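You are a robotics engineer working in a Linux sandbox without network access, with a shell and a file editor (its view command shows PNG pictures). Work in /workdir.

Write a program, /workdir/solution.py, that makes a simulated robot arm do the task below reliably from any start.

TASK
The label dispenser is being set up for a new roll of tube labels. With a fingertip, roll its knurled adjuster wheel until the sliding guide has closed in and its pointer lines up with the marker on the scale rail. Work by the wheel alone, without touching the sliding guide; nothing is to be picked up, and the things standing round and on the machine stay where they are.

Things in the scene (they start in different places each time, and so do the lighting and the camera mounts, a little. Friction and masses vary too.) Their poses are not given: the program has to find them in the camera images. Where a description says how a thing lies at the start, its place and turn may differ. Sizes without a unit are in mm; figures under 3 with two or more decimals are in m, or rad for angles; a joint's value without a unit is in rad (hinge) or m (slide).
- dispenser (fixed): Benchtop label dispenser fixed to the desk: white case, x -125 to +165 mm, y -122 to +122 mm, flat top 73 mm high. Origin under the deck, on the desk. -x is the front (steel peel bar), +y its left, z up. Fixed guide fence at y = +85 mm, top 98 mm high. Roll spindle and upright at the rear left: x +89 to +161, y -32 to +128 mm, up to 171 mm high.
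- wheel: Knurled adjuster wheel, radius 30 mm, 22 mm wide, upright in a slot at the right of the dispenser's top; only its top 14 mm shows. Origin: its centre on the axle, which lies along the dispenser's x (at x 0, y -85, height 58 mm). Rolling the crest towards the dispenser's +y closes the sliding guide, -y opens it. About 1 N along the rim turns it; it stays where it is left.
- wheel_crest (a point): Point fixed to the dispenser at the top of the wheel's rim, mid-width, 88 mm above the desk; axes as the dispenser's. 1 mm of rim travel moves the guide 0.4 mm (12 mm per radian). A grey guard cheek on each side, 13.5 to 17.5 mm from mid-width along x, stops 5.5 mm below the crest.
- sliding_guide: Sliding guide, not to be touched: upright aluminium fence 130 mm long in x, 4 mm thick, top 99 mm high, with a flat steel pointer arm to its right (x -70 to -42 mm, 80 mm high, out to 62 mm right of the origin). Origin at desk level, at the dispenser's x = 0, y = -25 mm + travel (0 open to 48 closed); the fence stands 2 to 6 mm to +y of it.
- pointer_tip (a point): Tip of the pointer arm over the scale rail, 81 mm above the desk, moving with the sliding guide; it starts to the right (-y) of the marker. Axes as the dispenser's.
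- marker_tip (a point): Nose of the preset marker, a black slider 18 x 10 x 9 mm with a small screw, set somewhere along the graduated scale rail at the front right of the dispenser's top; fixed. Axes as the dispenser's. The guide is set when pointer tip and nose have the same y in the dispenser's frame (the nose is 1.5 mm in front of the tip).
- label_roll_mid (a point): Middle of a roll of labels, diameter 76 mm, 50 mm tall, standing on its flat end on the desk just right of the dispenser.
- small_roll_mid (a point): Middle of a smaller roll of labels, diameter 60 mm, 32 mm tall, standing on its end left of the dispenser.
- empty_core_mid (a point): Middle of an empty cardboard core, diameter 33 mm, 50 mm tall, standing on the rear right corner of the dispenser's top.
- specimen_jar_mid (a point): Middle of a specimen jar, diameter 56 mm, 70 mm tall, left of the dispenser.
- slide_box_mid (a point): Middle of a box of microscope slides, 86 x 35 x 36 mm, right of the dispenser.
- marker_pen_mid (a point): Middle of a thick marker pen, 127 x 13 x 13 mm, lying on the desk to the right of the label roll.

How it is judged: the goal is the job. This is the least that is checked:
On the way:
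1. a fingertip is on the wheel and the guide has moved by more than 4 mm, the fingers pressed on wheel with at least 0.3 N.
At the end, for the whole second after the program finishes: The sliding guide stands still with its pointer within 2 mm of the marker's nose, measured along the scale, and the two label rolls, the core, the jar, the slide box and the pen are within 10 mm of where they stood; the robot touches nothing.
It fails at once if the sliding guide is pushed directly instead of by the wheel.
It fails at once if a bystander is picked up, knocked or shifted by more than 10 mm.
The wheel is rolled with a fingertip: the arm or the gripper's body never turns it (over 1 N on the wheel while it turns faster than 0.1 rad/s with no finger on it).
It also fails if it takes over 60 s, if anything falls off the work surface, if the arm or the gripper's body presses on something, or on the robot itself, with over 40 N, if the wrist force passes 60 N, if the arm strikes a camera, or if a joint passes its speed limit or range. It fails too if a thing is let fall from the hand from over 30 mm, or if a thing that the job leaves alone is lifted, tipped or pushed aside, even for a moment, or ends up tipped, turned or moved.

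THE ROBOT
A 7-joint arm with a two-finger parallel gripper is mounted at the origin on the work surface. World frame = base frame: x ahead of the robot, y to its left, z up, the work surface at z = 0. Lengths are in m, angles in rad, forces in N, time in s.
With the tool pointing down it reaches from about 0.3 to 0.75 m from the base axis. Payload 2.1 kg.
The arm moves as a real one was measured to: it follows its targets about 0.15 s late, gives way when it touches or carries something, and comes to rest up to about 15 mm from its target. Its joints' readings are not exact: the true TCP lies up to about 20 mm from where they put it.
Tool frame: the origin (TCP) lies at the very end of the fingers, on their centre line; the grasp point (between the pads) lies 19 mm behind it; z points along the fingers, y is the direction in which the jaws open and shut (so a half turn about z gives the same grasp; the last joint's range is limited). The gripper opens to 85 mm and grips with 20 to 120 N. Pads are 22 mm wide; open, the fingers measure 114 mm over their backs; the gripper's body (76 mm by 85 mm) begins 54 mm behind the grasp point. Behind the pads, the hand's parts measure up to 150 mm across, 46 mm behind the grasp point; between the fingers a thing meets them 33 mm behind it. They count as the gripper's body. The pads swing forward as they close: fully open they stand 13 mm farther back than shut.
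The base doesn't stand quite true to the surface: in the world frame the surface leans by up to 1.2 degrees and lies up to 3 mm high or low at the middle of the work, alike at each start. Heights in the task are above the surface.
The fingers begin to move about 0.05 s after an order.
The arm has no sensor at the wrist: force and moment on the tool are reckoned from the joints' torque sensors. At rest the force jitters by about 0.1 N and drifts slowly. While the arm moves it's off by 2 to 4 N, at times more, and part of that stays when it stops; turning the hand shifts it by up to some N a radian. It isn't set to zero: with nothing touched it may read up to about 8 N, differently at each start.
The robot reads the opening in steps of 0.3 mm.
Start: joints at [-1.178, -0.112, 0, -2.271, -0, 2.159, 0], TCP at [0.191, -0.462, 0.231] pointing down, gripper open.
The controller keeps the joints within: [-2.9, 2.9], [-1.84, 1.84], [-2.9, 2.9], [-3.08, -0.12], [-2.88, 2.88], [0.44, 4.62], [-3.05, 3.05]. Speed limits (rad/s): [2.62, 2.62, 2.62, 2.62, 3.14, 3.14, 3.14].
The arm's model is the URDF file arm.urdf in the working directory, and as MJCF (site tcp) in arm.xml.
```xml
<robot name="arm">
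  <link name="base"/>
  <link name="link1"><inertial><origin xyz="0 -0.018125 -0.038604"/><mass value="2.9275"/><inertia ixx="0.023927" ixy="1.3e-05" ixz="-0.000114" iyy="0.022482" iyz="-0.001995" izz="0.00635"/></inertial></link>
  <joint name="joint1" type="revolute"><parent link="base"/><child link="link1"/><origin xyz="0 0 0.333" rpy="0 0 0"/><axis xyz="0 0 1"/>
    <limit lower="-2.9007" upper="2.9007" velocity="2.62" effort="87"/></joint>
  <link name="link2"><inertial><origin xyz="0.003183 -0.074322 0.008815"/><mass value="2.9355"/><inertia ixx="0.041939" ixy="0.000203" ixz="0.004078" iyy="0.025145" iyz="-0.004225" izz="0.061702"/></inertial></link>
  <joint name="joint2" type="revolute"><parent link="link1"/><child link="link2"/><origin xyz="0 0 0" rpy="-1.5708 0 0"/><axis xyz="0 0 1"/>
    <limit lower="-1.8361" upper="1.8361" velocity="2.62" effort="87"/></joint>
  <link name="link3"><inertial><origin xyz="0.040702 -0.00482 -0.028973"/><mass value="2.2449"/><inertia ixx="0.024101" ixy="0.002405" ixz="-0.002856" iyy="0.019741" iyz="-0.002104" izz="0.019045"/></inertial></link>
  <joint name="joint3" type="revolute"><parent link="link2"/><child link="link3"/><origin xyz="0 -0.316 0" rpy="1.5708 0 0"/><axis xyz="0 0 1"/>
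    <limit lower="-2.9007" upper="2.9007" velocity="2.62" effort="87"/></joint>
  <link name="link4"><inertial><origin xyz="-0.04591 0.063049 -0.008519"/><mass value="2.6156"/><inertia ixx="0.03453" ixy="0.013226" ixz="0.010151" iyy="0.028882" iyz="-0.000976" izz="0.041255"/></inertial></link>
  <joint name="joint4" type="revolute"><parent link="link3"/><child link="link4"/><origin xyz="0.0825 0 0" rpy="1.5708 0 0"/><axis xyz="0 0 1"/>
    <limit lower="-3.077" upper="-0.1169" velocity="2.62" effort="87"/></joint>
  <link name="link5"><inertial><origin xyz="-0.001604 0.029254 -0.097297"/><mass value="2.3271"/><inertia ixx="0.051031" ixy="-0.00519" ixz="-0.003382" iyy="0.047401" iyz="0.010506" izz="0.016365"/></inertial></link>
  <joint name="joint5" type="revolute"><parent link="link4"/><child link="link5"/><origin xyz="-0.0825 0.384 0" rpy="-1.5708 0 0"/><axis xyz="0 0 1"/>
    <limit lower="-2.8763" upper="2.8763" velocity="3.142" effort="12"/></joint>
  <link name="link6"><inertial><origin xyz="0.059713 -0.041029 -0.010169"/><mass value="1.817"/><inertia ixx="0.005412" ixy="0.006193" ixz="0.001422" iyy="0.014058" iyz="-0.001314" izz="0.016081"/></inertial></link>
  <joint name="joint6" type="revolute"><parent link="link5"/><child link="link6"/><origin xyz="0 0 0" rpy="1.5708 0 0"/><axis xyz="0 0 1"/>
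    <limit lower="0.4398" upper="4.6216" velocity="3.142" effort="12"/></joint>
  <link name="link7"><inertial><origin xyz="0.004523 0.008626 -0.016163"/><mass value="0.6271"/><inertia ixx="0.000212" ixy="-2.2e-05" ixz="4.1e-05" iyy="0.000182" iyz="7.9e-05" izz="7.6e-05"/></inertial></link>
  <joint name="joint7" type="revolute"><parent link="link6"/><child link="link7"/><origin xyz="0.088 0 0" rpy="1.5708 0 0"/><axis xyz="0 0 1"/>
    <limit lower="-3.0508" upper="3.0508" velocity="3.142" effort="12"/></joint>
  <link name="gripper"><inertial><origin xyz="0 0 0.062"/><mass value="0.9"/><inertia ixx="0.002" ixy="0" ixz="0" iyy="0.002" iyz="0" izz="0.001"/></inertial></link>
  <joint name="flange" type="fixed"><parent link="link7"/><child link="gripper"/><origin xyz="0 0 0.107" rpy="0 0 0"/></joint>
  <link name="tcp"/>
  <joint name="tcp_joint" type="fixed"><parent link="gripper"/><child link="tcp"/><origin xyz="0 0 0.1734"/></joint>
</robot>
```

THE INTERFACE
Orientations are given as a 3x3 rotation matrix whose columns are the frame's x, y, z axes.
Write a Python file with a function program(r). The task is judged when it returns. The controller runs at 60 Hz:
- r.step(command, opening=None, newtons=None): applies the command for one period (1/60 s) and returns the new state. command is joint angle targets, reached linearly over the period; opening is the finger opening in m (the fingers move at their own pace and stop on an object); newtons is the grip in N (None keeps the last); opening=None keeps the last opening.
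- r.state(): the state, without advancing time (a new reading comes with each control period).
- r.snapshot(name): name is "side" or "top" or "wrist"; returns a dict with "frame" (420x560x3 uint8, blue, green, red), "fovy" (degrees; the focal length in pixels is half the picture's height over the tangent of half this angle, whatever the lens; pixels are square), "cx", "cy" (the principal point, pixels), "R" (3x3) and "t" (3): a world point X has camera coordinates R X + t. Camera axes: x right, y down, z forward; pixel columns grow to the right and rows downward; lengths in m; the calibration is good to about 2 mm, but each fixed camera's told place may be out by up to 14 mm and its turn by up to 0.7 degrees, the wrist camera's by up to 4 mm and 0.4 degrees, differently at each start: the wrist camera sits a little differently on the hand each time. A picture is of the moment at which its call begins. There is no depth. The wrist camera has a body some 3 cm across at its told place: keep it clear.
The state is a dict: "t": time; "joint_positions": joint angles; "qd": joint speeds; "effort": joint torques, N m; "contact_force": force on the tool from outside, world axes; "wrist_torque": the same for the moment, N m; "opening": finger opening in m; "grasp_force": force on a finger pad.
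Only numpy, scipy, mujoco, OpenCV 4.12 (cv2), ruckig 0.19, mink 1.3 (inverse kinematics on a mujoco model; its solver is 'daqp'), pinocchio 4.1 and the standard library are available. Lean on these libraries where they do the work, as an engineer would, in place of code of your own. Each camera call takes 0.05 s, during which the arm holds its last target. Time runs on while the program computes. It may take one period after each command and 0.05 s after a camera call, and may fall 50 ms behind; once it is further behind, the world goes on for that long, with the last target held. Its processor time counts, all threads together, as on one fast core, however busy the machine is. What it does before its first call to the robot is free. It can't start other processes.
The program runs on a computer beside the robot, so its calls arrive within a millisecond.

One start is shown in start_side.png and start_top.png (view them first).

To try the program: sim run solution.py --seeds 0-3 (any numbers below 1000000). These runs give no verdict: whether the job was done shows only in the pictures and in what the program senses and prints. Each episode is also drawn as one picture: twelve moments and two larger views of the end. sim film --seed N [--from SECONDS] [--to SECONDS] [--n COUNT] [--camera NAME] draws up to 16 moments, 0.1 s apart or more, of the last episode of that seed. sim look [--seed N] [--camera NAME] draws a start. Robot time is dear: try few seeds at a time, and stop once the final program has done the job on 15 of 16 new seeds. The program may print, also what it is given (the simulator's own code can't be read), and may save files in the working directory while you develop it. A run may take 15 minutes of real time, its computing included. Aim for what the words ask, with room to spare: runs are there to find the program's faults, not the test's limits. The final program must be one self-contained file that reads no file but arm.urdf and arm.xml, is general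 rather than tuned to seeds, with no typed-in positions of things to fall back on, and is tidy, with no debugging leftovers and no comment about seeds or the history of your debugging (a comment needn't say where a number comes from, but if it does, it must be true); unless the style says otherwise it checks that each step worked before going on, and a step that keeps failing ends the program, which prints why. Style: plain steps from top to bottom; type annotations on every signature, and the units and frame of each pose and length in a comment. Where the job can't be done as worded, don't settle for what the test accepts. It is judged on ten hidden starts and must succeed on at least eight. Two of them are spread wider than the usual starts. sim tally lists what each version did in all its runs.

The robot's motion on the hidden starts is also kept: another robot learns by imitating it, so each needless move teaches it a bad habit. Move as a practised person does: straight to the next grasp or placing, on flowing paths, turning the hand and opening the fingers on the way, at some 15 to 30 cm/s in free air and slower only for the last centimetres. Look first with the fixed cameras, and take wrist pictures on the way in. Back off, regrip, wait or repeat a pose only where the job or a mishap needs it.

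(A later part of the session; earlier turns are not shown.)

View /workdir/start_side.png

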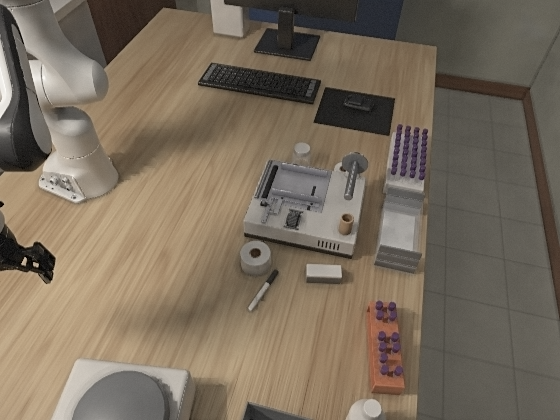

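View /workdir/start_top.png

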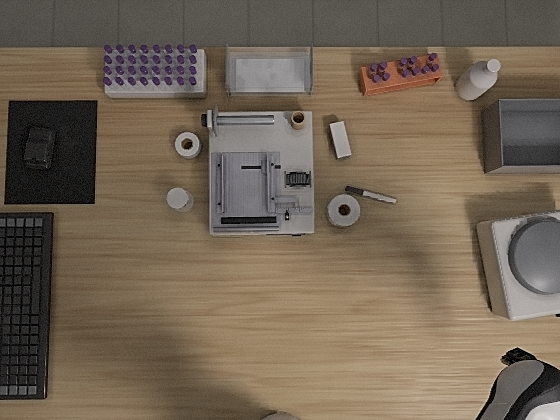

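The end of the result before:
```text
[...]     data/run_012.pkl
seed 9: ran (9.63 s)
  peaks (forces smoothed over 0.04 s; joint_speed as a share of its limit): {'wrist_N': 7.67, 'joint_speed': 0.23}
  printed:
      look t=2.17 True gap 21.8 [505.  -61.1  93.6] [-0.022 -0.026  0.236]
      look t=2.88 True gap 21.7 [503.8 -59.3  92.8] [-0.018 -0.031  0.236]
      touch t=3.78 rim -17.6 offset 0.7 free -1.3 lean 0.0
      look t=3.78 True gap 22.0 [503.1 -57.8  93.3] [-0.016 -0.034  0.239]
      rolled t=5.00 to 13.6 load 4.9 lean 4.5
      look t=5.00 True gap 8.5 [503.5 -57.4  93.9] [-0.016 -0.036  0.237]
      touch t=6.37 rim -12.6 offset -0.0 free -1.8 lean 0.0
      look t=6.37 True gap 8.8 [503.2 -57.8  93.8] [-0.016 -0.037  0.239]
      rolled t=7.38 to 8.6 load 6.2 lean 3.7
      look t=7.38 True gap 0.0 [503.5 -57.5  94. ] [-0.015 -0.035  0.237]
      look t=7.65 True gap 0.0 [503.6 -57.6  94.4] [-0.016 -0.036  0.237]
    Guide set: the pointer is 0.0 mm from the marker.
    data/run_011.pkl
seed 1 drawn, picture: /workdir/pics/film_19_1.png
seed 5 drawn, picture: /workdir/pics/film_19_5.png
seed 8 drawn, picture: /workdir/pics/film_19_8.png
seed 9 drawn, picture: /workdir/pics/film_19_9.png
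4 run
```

```bash
cd /workdir; cat solution.py; awk 'length>100' solution.py; python - <<'E'
import pickle,numpy as np
np.set_printoptions(precision=3,suppress=True,linewidth=170)
L=pickle.load(open('data/run_010.pkl','rb'));C=np.array(L['cmd']);S=np.array(L['steps']);d=abs(np.diff(C,axis=0)).max(1)
for i in np.argsort(-d)[:14]: print(S[i+1,0],d[i])
print(np.percentile(d,[50,90]))
E
```

View /workdir/pics/film_19_8.png

```text
"""Set the label dispenser's sliding guide by rolling its wheel with a fingertip.

Units are m, rad, N and s unless a name or comment says mm. A pose is a 4x4 matrix.
"World" is the base frame as the joint readings give it. The wrist camera measures the
dispenser in that same frame, so the readings' errors cancel near the wheel.
"""
from collections import deque
from dataclasses import dataclass
from typing import Any

import cv2
import mink
import mujoco
import numpy as np
from ruckig import InputParameter, OutputParameter, Result, Ruckig, Synchronization
from scipy.optimize import least_squares
from scipy.spatial.transform import Rotation

cv2.setNumThreads(1)

# ---------------------------------------------------------------- the job
CREST = np.array([0.0, -0.085, 0.088])  # m, dispenser frame: top of the wheel's rim
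WHEEL_RADIUS = 0.030  # m
GEARING = 0.4  # guide travel per rim travel
TIP_HALF_WIDTH = 0.0065  # m: half the flat end of the shut fingers, along the jaws
STROKE_REACH = 0.020  # m of rim travel planned at most on each side of the crest
STROKE_LIMIT = 0.023  # m of rim travel past the crest up to which a stroke may be drawn out
ON_MARK = 0.0007  # m: a gap this small needs no more rolling
ACCEPTED = 0.001  # m: largest gap accepted once the finger is off the wheel
PRESS = 5.0  # N, down on the wheel
MAX_STROKES = 8

# ---------------------------------------------------------------- the arm
PERIOD = 1 / 60  # s
DELAY = 4  # periods before a target takes effect
# The arm acts as springs and dampers in the joints and at the flange (fitted to its motion).
JOINT_STIFFNESS = np.diag([38.0, 29, 48, 24, 33, 24, 9.6])  # N m/rad
JOINT_DAMPING = np.diag([4.3, 6.4, 5.4, 5.4, 3.2, 2.1, 1.1])  # N m s/rad
FLANGE_STIFFNESS = np.diag([740.0] * 3 + [15.0] * 3)  # N/m, N m/rad
FLANGE_DAMPING = np.diag([35.0] * 3 + [1.8] * 3)  # N s/m, N m s/rad
JOINT_FRICTION = np.array([0.86, 1.17, 0.68, 0.91, 0.74, 0.84, 0.48])  # N m
FRICTION_SHARE = 0.8  # of the friction that is made up for in advance
TRIM_GAIN = 2000.0  # N per m s of position error
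FAST, BRISK, ROLLING, TOUCHING, CREEP = 0.27, 0.15, 0.045, 0.018, 0.007  # m/s
ACCELERATIONS = np.repeat([0.5, 2.0], 3)  # m/s^2 and rad/s^2 of free moves
POINTING_DOWN = np.diag([1.0, -1.0, -1.0])  # tool axes in a level frame with the same x

# ---------------------------------------------------------------- the dispenser's looks
DECK_HEIGHT = 0.075  # m, dispenser frame: the plane on which pictures are laid flat
GOOD_FIT, LEAST_FIT = 190, 150  # edge samples that fit a pose
MIN_MARGIN = 0.08  # by which a sliding part's best fit must beat any other
SCALE_SPAN = (-0.087, -0.033)  # m, dispenser y: the pointer's whole travel and a little more

# Plan view, painted in order: x from, x to, y from, y to (mm, dispenser frame), brightness.
PLAN = [
    (-125, 165, -122, 122, 0.8),  # case
    (-110, 68, -44, 118, 0.6),  # steel deck
    (-101, -86, -33, 97, 0.1),  # roller
    (26, 34, -45, 46, 0.25),  # slot of the guide
    (-18, 18, -116, -54, 0.4),  # wheel housing
    (-13, 13, -112, -58, 0.2),  # wheel
]
DESK_BRIGHTNESS = 0.4

# Straight edges: x0, y0, x1, y1, z (mm). Going from 0 to 1, the dark side is on the left.
BOLD_EDGES = [  # dispenser frame; no look-alike edge lies close to these
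    (-100.5, 92, -100.5, -30, 76.5), (-85.5, -30, -85.5, 92, 75.6),  # roller, long sides
    (-99, -33.9, -88, -33.9, 75.4), (-88, 94.9, -99, 94.9, 76),  # roller, ends
    (26.5, 44, 26.5, -44, 75.2), (33.2, -44, 33.2, 44, 76),  # slot, long sides
    (32, 45.4, 28, 45.4, 76), (28, -45.8, 32, -45.8, 74.5),  # slot, ends
    (-13, -106, -13, -111, 75), (-13, -59, -13, -64, 75),  # wheel slot, front
    (-17.5, -69, -17.5, -101, 74),  # front cheek
    (40, -122.2, -95, -122.2, 68.6),  # case, right side
]
HOUSING_EDGES = [  # dispenser frame
    (-18, -116.3, 18, -116.3, 76), (18, -54, -18, -54, 76.6),  # end bars, outside
    (-12, -111.7, 10, -111.7, 76.3), (10, -58.2, -12, -58.2, 76.8),  # end bars, inside
]
TICKS = [(-70.5, -67.5, y) for y in range(-112, -36, 5)] + \
    [(-75.5, -71.5, y) for y in range(-112, -36, 25)]  # x from, x to, y (mm, dispenser frame)
TICK_EDGES = [edge for x0, x1, y in TICKS for edge in (
    (x0, y - 0.6, x1, y - 0.6, 79), (x1, y + 0.6, x0, y + 0.6, 79))]
MARKER_EDGES = [  # dispenser frame, but y is counted from the marker's nose
    (-95, -4.6, -79, -4.6, 74), (-79, 4.6, -95, 4.6, 82.8),  # body
    (-75, -1.5, -72.5, -1.5, 79), (-72.5, 1.5, -75, 1.5, 81.5),  # nose
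]
POINTER_EDGES = [  # dispenser frame, but y is counted from the pointer tip
    (-43, -2.8, -53, -2.8, 81), (-54, -2.8, -64, -2.8, 81),  # top of the arm's shaded right side
]
# Round heads: x, y, z, radius (mm), +1 if dark on light or -1 if light on dark.
MARKER_SCREWS = [(-87.6, 0, 89.6, 3.5, -1)]  # y counted from the marker's nose
GUIDE_SCREWS = [(-45.1, 52.8, 80.7, 3.5, 1), (34.8, 52.8, 80.7, 3.5, 1)]  # y from the pointer tip


@dataclass
class Outline:
    """Samples of visible edges, in the dispenser frame."""
    points: np.ndarray  # n x 3, m
    normals: np.ndarray  # n x 3, unit vectors from dark to light


def outline(edges: list[tuple], spacing: float, heads: list[tuple] = ()) -> Outline:
    """Sample straight edges and round heads about every `spacing` mm."""
    points, normals = [], []
    for x0, y0, x1, y1, z in edges:
        length = np.hypot(x1 - x0, y1 - y0)
        count = int(np.clip(length / spacing, 3, 16))
        points += list(np.linspace((x0, y0, z), (x1, y1, z), count))
        normals += [((y1 - y0) / length, (x0 - x1) / length, 0)] * count
    for x, y, z, radius, sign in heads:
        for angle in np.linspace(0, 2 * np.pi, 14, endpoint=False):
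            outward = np.array([np.cos(angle), np.sin(angle), 0])
            points.append((x, y, z) + radius * outward)
            normals.append(sign * outward)
    return Outline(np.array(points) / 1000, np.array(normals))


BOLD = outline(BOLD_EDGES, 1.5)
FIXED = outline(BOLD_EDGES + HOUSING_EDGES + TICK_EDGES, 1.5)
MARKER = outline(MARKER_EDGES, 1.5, MARKER_SCREWS)
GUIDE = outline(POINTER_EDGES, 1.0, GUIDE_SCREWS)


class Failure(Exception):
    """A step did not work; the text says why."""


def make_pose(position: np.ndarray, turn: np.ndarray) -> np.ndarray:
    """Pose from a position (m) and a rotation vector (rad), both in the parent frame."""
    pose = np.eye(4)
    pose[:3, :3] = cv2.Rodrigues(np.array(turn, float))[0]
    pose[:3, 3] = position
    return pose


def transform(pose: np.ndarray, points: np.ndarray) -> np.ndarray:
    """Points (m) given in the pose's own frame, expressed in its parent frame."""
    return points @ pose[:3, :3].T + pose[:3, 3]


# ---------------------------------------------------------------- vision
class Picture:
    """A camera picture with its projection from the world frame."""

    def __init__(self, shot: dict[str, Any]) -> None:
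        self.blue = shot["frame"][..., 0].astype(np.float32)  # the wooden desk is dark in blue
        self.log_blue = np.log(cv2.GaussianBlur(self.blue, (0, 0), 0.6) + 25)
        focal = self.blue.shape[0] / 2 / np.tan(np.radians(shot["fovy"]) / 2)
        lens = np.array([[focal, 0, shot["cx"]], [0, focal, shot["cy"]], [0, 0, 1]])
        self.projection = lens @ np.column_stack([shot["R"], shot["t"]])

    def pixels(self, pose: np.ndarray, points: np.ndarray) -> np.ndarray:
        """Pixel positions of points (m) given in the frame whose world pose is `pose`."""
        rays = transform(self.projection @ pose, points)
        return rays[..., :2] / rays[..., 2:]

    def laid_flat(self, pose: np.ndarray, corner: tuple[float, float], size: tuple[int, int],
                  cell: float) -> np.ndarray:
        """Plan view at deck height: columns along x, rows along y, from `corner` (m, in `pose`)."""
        grid = np.array([[cell, 0, corner[0]], [0, cell, corner[1]], [0, 0, DECK_HEIGHT], [0, 0, 1]])
        return cv2.warpPerspective(self.blue, self.projection @ pose @ grid, size,
                                   flags=cv2.INTER_LINEAR | cv2.WARP_INVERSE_MAP,
                                   borderMode=cv2.BORDER_REPLICATE)

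    def contrast(self, pose: np.ndarray, shape: Outline, shifts: np.ndarray) -> np.ndarray:
        """Rise of log brightness across each edge sample (rows) at each shift (m, in `pose`)."""
        centres = shape.points[:, None] + shifts
        sides = []
        for step in (0.0005, -0.0005):
            where = self.pixels(pose, centres + step * shape.normals[:, None]).astype(np.float32)
            sides.append(cv2.remap(self.log_blue, where, None, cv2.INTER_LINEAR,
                                   borderMode=cv2.BORDER_CONSTANT, borderValue=np.nan))
        return np.nan_to_num(sides[0] - sides[1])


def plan_view(corner: tuple[float, float], size: tuple[int, int], cell: float) -> np.ndarray:
    """The dispenser's expected plan view from `corner` (m, dispenser frame), `cell` m a pixel."""
    x, y = np.meshgrid(1000 * (corner[0] + cell * np.arange(size[0])),
                       1000 * (corner[1] + cell * np.arange(size[1])))
    view = np.full(x.shape, DESK_BRIGHTNESS, np.float32)
    for x0, x1, y0, y1, brightness in PLAN:
        view[(x >= x0) & (x <= x1) & (y >= y0) & (y <= y1)] = brightness
    return view


def detail(view: np.ndarray) -> np.ndarray:
    """A plan view without its noise and its slow changes of light."""
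    return cv2.GaussianBlur(view, (0, 0), 0.8) - cv2.blur(view, (21, 21))


def find_dispenser(picture: Picture) -> tuple[float, np.ndarray]:
    """Match score and rough world pose of the dispenser, from the top camera."""
    cell, half, corner = 0.004, 52, (0.05, -0.6)  # m; pixels; m, world
    desk = detail(picture.laid_flat(np.eye(4), corner, (250, 300), cell))
    size = (2 * half + 1, 2 * half + 1)
    plan = detail(plan_view((-half * cell, -half * cell), size, cell))
    matches = []
    for degrees in range(-70, 71, 2):
        turned = cv2.warpAffine(plan, cv2.getRotationMatrix2D((half, half), -degrees, 1), size)
        _, score, _, place = cv2.minMaxLoc(cv2.matchTemplate(desk, turned, cv2.TM_CCOEFF_NORMED))
        matches.append((score, degrees, place))
    score, degrees, place = max(matches)
    x, y = corner + cell * (np.array(place) + half)
    return score, make_pose((x, y, 0), (0, 0, np.radians(degrees)))


def recentre(picture: Picture, pose: np.ndarray) -> np.ndarray:
    """Correct a rough world pose of the dispenser, by up to 6 cm, to match a wrist picture."""
    cell, margin, corner, size = 0.002, 30, (-0.112, -0.136), (76, 70)  # m; pixels; m; pixels
    wide_corner = (corner[0] - margin * cell, corner[1] - margin * cell)
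    wide_size = (size[0] + 2 * margin, size[1] + 2 * margin)
    plan = detail(plan_view(wide_corner, wide_size, cell))[margin:-margin, margin:-margin]

    def match(rise: float, yaw: float) -> tuple[float, np.ndarray]:
        trial = pose @ make_pose((0, 0, rise), (0, 0, yaw))
        view = detail(picture.laid_flat(trial, wide_corner, wide_size, cell))
        _, score, _, place = cv2.minMaxLoc(cv2.matchTemplate(view, plan, cv2.TM_CCOEFF_NORMED))
        return score, trial @ make_pose((*(cell * (np.array(place) - margin)), 0), (0, 0, 0))

    rises, yaws = np.linspace(-0.03, 0.03, 7), np.linspace(-0.06, 0.06, 7)  # m; rad
    best_rise = max(rises, key=lambda rise: match(rise, 0.0)[0])
    best_yaw = max(yaws, key=lambda yaw: match(best_rise, yaw)[0])
    return max((match(rise, best_yaw) for rise in rises), key=lambda found: found[0])[1]


def best_shift(picture: Picture, pose: np.ndarray, shape: Outline, span: tuple[float, float],
               step: float) -> tuple[float, float]:
    """Shift along the dispenser's y (m, within `span`) that best fits an outline.

    Also returns how much better it scores, on a scale up to 1, than any clearly different shift.
    """
    shifts = np.arange(*span, step)
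    contrast = picture.contrast(pose, shape, shifts[:, None] * (0, 1, 0))
    score = cv2.GaussianBlur(np.tanh(contrast / 0.2).mean(axis=0)[None], (0, 0), 0.0003 / step)[0]
    best = shifts[score.argmax()]
    return best, score.max() - score[np.abs(shifts - best) > 0.0025].max()


def fit_edges(picture: Picture, pose: np.ndarray, slack: np.ndarray,
              search: float) -> tuple[np.ndarray, int]:
    """Fit the dispenser's world pose to the edges in a wrist picture; also count those that fit.

    `slack` is how far the pose may be out, at the wheel's crest: x, y, z (m), then turns (rad).
    `search` is how far (m) from its expected place an edge is first looked for.
    """
    def moved(change: np.ndarray) -> np.ndarray:
        step = make_pose(change[:3] + CREST, change[3:])
        step[:3, 3] -= step[:3, :3] @ CREST
        return pose @ step

    change = np.zeros(6)
    for shape, reach in ((BOLD, search), (BOLD, search / 2), (FIXED, 0.0018), (FIXED, 0.001)):
        if shape is FIXED:  # the ticks repeat every 5 mm: start on the right ones
            change[1] += best_shift(picture, moved(change), FIXED, (-0.007, 0.007), 0.0004)[0]
        now = moved(change)
        offsets = np.linspace(-reach, reach, 31)
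        contrast = picture.contrast(now, shape, offsets[:, None] * shape.normals[:, None])
        peak = contrast.argmax(axis=1)
        seen = (contrast.max(axis=1) > 0.07) & (peak > 0) & (peak < len(offsets) - 1)
        points, normals = shape.points[seen], shape.normals[seen]
        found = picture.pixels(now, points + offsets[peak[seen], None] * normals)
        along = picture.pixels(now, points + 0.001 * np.cross(normals, (0, 0, 1))) \
            - picture.pixels(now, points)
        across = along[:, ::-1] * (1, -1) / np.linalg.norm(along, axis=1, keepdims=True)
        scatter = max(0.6, 400 * reach)  # pixels

        def misfit(trial: np.ndarray) -> np.ndarray:
            apart = ((picture.pixels(moved(trial), points) - found) * across).sum(axis=1) / scatter
            robust = np.sign(apart) * np.sqrt(np.log1p(apart ** 2))  # Cauchy loss on edges only
            return np.concatenate([robust, 2 * trial / slack])

        fit = least_squares(misfit, change, x_scale=slack, max_nfev=6)
        change = fit.x
    return moved(change), int((np.abs(fit.fun[:-6]) < 1).sum())


class Dispenser:
    """What the cameras have told of the dispenser so far."""

    def __init__(self, r: Any) -> None:
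        """Find it roughly with the top camera."""
        self.r = r
        self.locked = False  # whether the last wrist picture gave its pose
        self.marker_readings: list[float] = []  # m, dispenser y of the marker's nose
        self.gap = np.nan  # m along the dispenser's +y, from the pointer tip to the marker's nose
        for _ in range(3):
            score, self.pose = find_dispenser(Picture(r.snapshot("top")))  # pose: world frame
            if score > 0.3:
                return
        raise Failure("the top camera does not show the dispenser")

    def look(self) -> bool:
        """Update the pose and the gap from one wrist picture; False if it could not be read."""
< truncated lines 294-348 >
...f.output.pass_to_input(self.input)
                self.position = np.array(self.output.new_position)
        return self.position


class Arm:
    """Makes the soft, lagging arm follow a TCP path. Positions in m, forces in N, world frame."""

    def __init__(self, r: Any, model: mujoco.MjModel) -> None:
        self.r = r
        self.planned, self.measured = mink.Configuration(model), mink.Configuration(model)
        self.read(r.state())
        self.planned.update(self.measured.q)
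        self.reach_task = mink.FrameTask("tcp", "site", position_cost=1.0, orientation_cost=0.5)
        self.posture_task = mink.PostureTask(model, cost=[0, 0, 0.1, 0, 0, 0, 0])
        self.posture_task.set_target(np.zeros(model.nq))
        self.limits = [mink.ConfigurationLimit(model, min_distance_from_limits=0.1)]
        axes = self.measured.get_transform_frame_to_world("tcp", "site").rotation().as_matrix()
        self.turn = Rotation.from_matrix(axes @ POINTING_DOWN).as_rotvec()  # rad, from straight down
        self.goal_turn = self.turn
        self.trim = np.zeros(3)  # force that takes up the lasting position error
        self.push = np.zeros(3)  # force the fingertip is to put on the wheel
        self.recent_forces = deque([self.force[2]], maxlen=15)  # upward force readings
        self.recent_heights = deque([self.tip[2]], maxlen=5)
        self.restart(self.tip)

    def read(self, state: dict[str, Any]) -> None:
        """Take in a new state."""
        self.time = state["t"]
        self.force = np.array(state["contact_force"])
        self.opening = state["opening"]
        self.measured.update(np.array(state["joint_positions"]))
        self.tip = self.measured.get_transform_frame_to_world("tcp", "site").translation()

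    def restart(self, position: np.ndarray) -> None:
        """Plan onwards from rest at a TCP position."""
        self.plan_joints(position)
        self.speeds = np.zeros(7)  # rad/s, as planned
        self.last_periods = 1
        self.references = deque([position], maxlen=DELAY + 1)  # the oldest is due now
        self.path = Path(np.concatenate([position, self.turn]))

    def plan_joints(self, position: np.ndarray) -> None:
        """Bring the planned joint angles to a TCP position and the present turn of the hand."""
        self.reference = position
        axes = Rotation.from_rotvec(self.turn).as_matrix() @ POINTING_DOWN
        self.reach_task.set_target(
            mink.SE3.from_rotation_and_translation(mink.SO3.from_matrix(axes), position))
        for _ in range(3):
            rates = mink.solve_ik(self.planned, [self.reach_task, self.posture_task], PERIOD,
                                  "daqp", damping=1e-6, limits=self.limits)
            self.planned.integrate_inplace(rates, PERIOD)

    def periods_due(self) -> int:
        """Periods to advance in the next step: more than one after a picture, to keep the pace."""
        return int(np.clip(round((self.r.state()["t"] - self.time) / PERIOD) + 1, 1, 5))

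    def servo(self, position: np.ndarray, periods: int, touching: bool = False) -> None:
        """One step along the path. While `touching`, the caller sets `push` and `trim` rests."""
        error = self.references[0] - self.tip
        if np.linalg.norm(error) > 0.04:
            raise Failure("the arm does not follow its path")
        if not touching:
            self.push = 0.7 * self.push
            self.trim += TRIM_GAIN * PERIOD * np.clip(error, -0.002, 0.002)
            self.trim = np.clip(self.trim, -8, 8)
        self.references.extend(np.linspace(self.reference, position, periods + 1)[1:])

        before = self.planned.q
        self.plan_joints(position)
        speeds = (self.planned.q - before) / (periods * PERIOD)
        accelerations = (speeds - self.speeds) / (PERIOD * (periods + self.last_periods) / 2)
        self.speeds, self.last_periods = speeds, periods

        # Lead the plan by just the spring stretch that supplies the torque it needs.
        flange = self.planned.get_frame_jacobian("gripper", "body")
        axes = self.planned.get_transform_frame_to_world("tcp", "site").rotation().as_matrix()
        tip = axes @ self.planned.get_frame_jacobian("tcp", "site")[:3]
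        torques = (self.planned.get_inertia_matrix() @ accelerations
                   + (JOINT_DAMPING + flange.T @ FLANGE_DAMPING @ flange) @ speeds
                   + FRICTION_SHARE * JOINT_FRICTION * np.tanh(speeds / 0.015)
                   + tip.T @ (self.trim + self.push))
        lead = np.linalg.solve(JOINT_STIFFNESS + flange.T @ FLANGE_STIFFNESS @ flange, torques)
        self.read(self.r.step(self.planned.q + lead, opening=0.0, newtons=40.0))
        self.recent_forces.append(self.force[2])
        self.recent_heights.append(self.tip[2])

    def aim(self, position: np.ndarray, speed: float, sinking: float = 0.0) -> None:
        """Start a free move that arrives at rest, or still `sinking` at so many m/s."""
        way = np.abs(position - self.reference)
        shares = np.maximum(way / max(np.linalg.norm(way), 1e-6), 0.5)
        self.path.aim(np.concatenate([position, self.goal_turn]), [*(speed * shares), 1, 1, 1],
                      ACCELERATIONS, arrival=[0, 0, -sinking, 0, 0, 0], straight=sinking == 0)

    def sink(self, position: np.ndarray) -> None:
        """Start a slow descent to a position, getting over it first."""
        self.path.aim(np.concatenate([position, self.goal_turn]), [BRISK, BRISK, TOUCHING, 1, 1, 1],
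                      ACCELERATIONS, straight=False)

    def step(self) -> None:
        """One step of the free move."""
        periods = self.periods_due()
        coordinates = self.path.advance(periods)
        self.turn = coordinates[3:]
        self.servo(coordinates[:3], periods)

    def run_until_within(self, distance: float) -> None:
        """Carry on with the free move until its goal is no farther than `distance` (m)."""
        while not self.path.done and np.linalg.norm(self.path.goal[:3] - self.reference) > distance:
            self.step()


def edge_angle(rim: float) -> float:
    """Angle (rad) from the crest at which the fingertip meets the wheel, at `rim` m of travel."""
    return (rim - np.clip(rim, -TIP_HALF_WIDTH, TIP_HALF_WIDTH)) / WHEEL_RADIUS


class Finger:
    """The fingertip's work on the wheel.

    `rim` is the fingertip's place as rim travel (m) from over the crest, towards the dispenser's
    +y. The tip's flat end rolls over the crest; before and after that its edge rides on the rim.
    """

    def __init__(self, arm: Arm, dispenser: Dispenser) -> None:
        self.arm, self.dispenser = arm, dispenser
        self.rise = 0.0  # m by which the wheel was felt higher than it was seen
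        self.felt = False
        self.free_force = 0.0  # N, world z: the reading with nothing touched
        self.press = PRESS

    def place(self, rim: float, height: float = 0.0) -> np.ndarray:
        """World position (m) of the TCP on the wheel at `rim`, or `height` m above that."""
        angle = edge_angle(rim)
        return transform(self.dispenser.pose, CREST + (
            0, rim + WHEEL_RADIUS * (np.sin(angle) - angle),
            height + self.rise + WHEEL_RADIUS * (np.cos(angle) - 1)))

    def rim_at(self, position: np.ndarray) -> float:
        """The `rim` of a world position (m) of the TCP on the wheel."""
        y = transform(np.linalg.inv(self.dispenser.pose), position)[1] - CREST[1]
        flat = np.clip(y, -TIP_HALF_WIDTH, TIP_HALF_WIDTH)
        return flat + WHEEL_RADIUS * np.arcsin(np.clip((y - flat) / WHEEL_RADIUS, -1, 1))

    def load(self) -> float:
        """Upward force on the fingertip (N), smoothed over four periods."""
        return np.mean(list(self.arm.recent_forces)[-4:]) - self.free_force

    def aim_above(self, rim: float, height: float, speed: float, sinking: float = 0.0) -> None:
        """Start a free move to `height` m over a place on the wheel, square to the dispenser."""
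        self.arm.goal_turn = Rotation.from_matrix(self.dispenser.pose[:3, :3]).as_rotvec()
        self.arm.aim(self.place(rim, height), speed, sinking)

    def touch(self, rim: float) -> None:
        """Come down on the wheel at `rim`, slowly for the last bit, until it is felt."""
        arm = self.arm
        self.aim_above(rim, 0.004 if self.felt else 0.009, BRISK, TOUCHING)
        while not arm.path.done and arm.reference[2] > arm.path.goal[2] + 0.0005:
            arm.step()
        self.free_force = np.median(arm.recent_forces)
        arm.sink(self.place(rim, -0.012))
        while self.load() < 2.5 or np.ptp(arm.recent_heights) > 0.0007:  # until loaded and stopped
            if arm.path.done:
                raise Failure("the fingertip did not meet the wheel")
            arm.step()
        self.rise += arm.tip[2] - self.place(self.rim_at(arm.tip))[2]
        self.felt = True
        arm.restart(arm.tip)

    def roll(self, end: float) -> None:
        """Roll the wheel, pressing on it, until the joints show the fingertip at rim `end`."""
        arm, axes = self.arm, self.dispenser.pose[:3, :3]
        rim = self.rim_at(arm.tip)
        direction, shift = np.sign(end - rim), arm.tip - self.place(rim)
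        arm.restart(arm.tip)
        speed, press, settling, deadline = 0.0, self.press, DELAY + 2, arm.time + 4.0
        while settling:
            if self.load() > 25 or arm.time > deadline:
                raise Failure("the fingertip is stuck on the wheel")
            under_way = rim - self.rim_at(arm.references[0])  # ordered, but not yet in effect
            left = direction * (end - self.rim_at(arm.tip) - under_way)
            if left <= 0 or settling < DELAY + 2:
                speed, settling = max(speed - 0.25 * PERIOD, 0.0), settling - 1
            else:
                speed = min(speed + 0.25 * PERIOD, ROLLING, CREEP + 4.5 * left)
            rim += direction * speed * PERIOD
            press = np.clip(press + 2.5 * PERIOD * max(self.press - self.load(), -1.5), 3, 15)
            angle = edge_angle(rim)
            arm.push = -press * axes @ (0, np.sin(angle), np.cos(angle))
            arm.servo(self.place(rim) + shift, 1, touching=True)

    def lift(self, height: float) -> None:
        """Start rising straight up by `height` m; returns once the fingertip is off the wheel."""
        arm = self.arm
        clear, deadline = arm.tip[2] + 0.003, arm.time + 2.0
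        arm.restart(arm.tip)
        arm.aim(arm.tip + (0, 0, height), BRISK)
        while arm.tip[2] < clear:
            if arm.time > deadline:
                raise Failure("the fingertip did not come off the wheel")
            arm.step()


# ---------------------------------------------------------------- the steps
def plan_stroke(gap: float) -> tuple[float, float]:
    """Start and end (m of rim travel from the crest) of the next stroke for a gap (m).

    The work is shared among the fewest strokes, the last being a little shorter to leave it room.
    """
    needed = abs(gap) / GEARING
    strokes = np.ceil(needed / (2 * STROKE_REACH))
    length = needed if strokes <= 1 else min(needed / strokes + 0.004, 2 * STROKE_REACH)
    start = max(-STROKE_REACH, -length / 2 - 0.002)
    return np.sign(gap) * start, np.sign(gap) * (start + length)


def measure_gap(arm: Arm, dispenser: Dispenser) -> float:
    """The gap (m) from the pointer to the marker; tries again further along the free move."""
    for _ in range(6):
        if dispenser.look():
            return dispenser.gap
        for _ in range(8):
            arm.step()
    raise Failure("the wrist camera cannot read the pointer and the marker")


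def approach(arm: Arm, finger: Finger, dispenser: Dispenser) -> None:
    """Fly to the wheel, shutting the fingers and taking two wrist pictures on the way in."""
    finger.aim_above(-0.01, 0.11, FAST)
    arm.run_until_within(0.03)
    measure_gap(arm, dispenser)
    if arm.opening > 0.005:
        raise Failure("the fingers did not shut")
    finger.aim_above(plan_stroke(dispenser.gap)[0], 0.009, BRISK, TOUCHING)
    arm.run_until_within(0.022)
    dispenser.look()


def stroke(arm: Arm, finger: Finger, dispenser: Dispenser) -> bool:
    """Land on the wheel and roll it, onto the mark if that is in reach.

    Returns whether the gap could be read at the end.
    """
    start, planned_end = plan_stroke(dispenser.gap)
    finger.touch(start)
    dispenser.look()  # the landing may have turned the wheel a little
    for attempt in range(4):
        gap, rim = dispenser.gap, finger.rim_at(arm.tip)
        end = rim + gap / GEARING
        in_reach = abs(end) <= STROKE_LIMIT
        if abs(gap) <= ON_MARK or (attempt > 0 and not in_reach):
            break
        end = end if in_reach else planned_end
        finger.roll(end)
        if not dispenser.look():
            return False
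        if abs(gap - dispenser.gap) < 0.5 * GEARING * abs(end - rim) - 0.001:  # it slipped
            finger.press = min(finger.press + 2.0, 11.0)
    return True


def set_guide(arm: Arm, finger: Finger, dispenser: Dispenser) -> float:
    """Stroke the wheel until the pointer is on the marker; returns the gap that is left (m)."""
    for _ in range(MAX_STROKES):
        if stroke(arm, finger, dispenser) and abs(dispenser.gap) > ACCEPTED:
            finger.lift(0.012)
        else:
            finger.lift(0.07)
            if abs(measure_gap(arm, dispenser)) <= ACCEPTED:
                return dispenser.gap
        finger.aim_above(plan_stroke(dispenser.gap)[0], 0.010, BRISK)
        arm.run_until_within(0.008)
    raise Failure(f"the pointer is still {1000 * dispenser.gap:.1f} mm off after all strokes")


def program(r: Any) -> None:
    """Find the dispenser, fly to its wheel, roll the pointer onto the marker and draw back."""
    arm = Arm(r, mujoco.MjModel.from_xml_path("arm.xml"))
    try:
        dispenser = Dispenser(r)
        arm.read(r.state())
        finger = Finger(arm, dispenser)
        approach(arm, finger, dispenser)
        gap = set_guide(arm, finger, dispenser)
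        print(f"Guide set: the pointer is {1000 * abs(gap):.1f} mm from the marker.")
    except Failure as failure:
        print(f"Stopped: {failure}.")
        arm.restart(arm.tip)
        arm.aim(arm.tip + (0, 0, 0.05), BRISK)
    arm.run_until_within(0.0)
        grid = np.array([[cell, 0, corner[0]], [0, cell, corner[1]], [0, 0, DECK_HEIGHT], [0, 0, 1]])
        self.turn = Rotation.from_matrix(axes @ POINTING_DOWN).as_rotvec()  # rad, from straight down
2.8833 0.03772177344293448
4.6333 0.035157542650942286
7.25 0.031055540372186385
2.9167 0.027476978466346405
8.65 0.02381718372463837
5.95 0.0221923249783873
3.7167 0.021544039144730215
3.6167 0.02137083262657047
3.1167 0.021249471033814762
8.3833 0.01772475887957148
2.8667 0.01637671715511191
8.4 0.01630477187223134
5.9667 0.016266522851910548
6.3 0.016213882921250367
[0.005 0.012]
```

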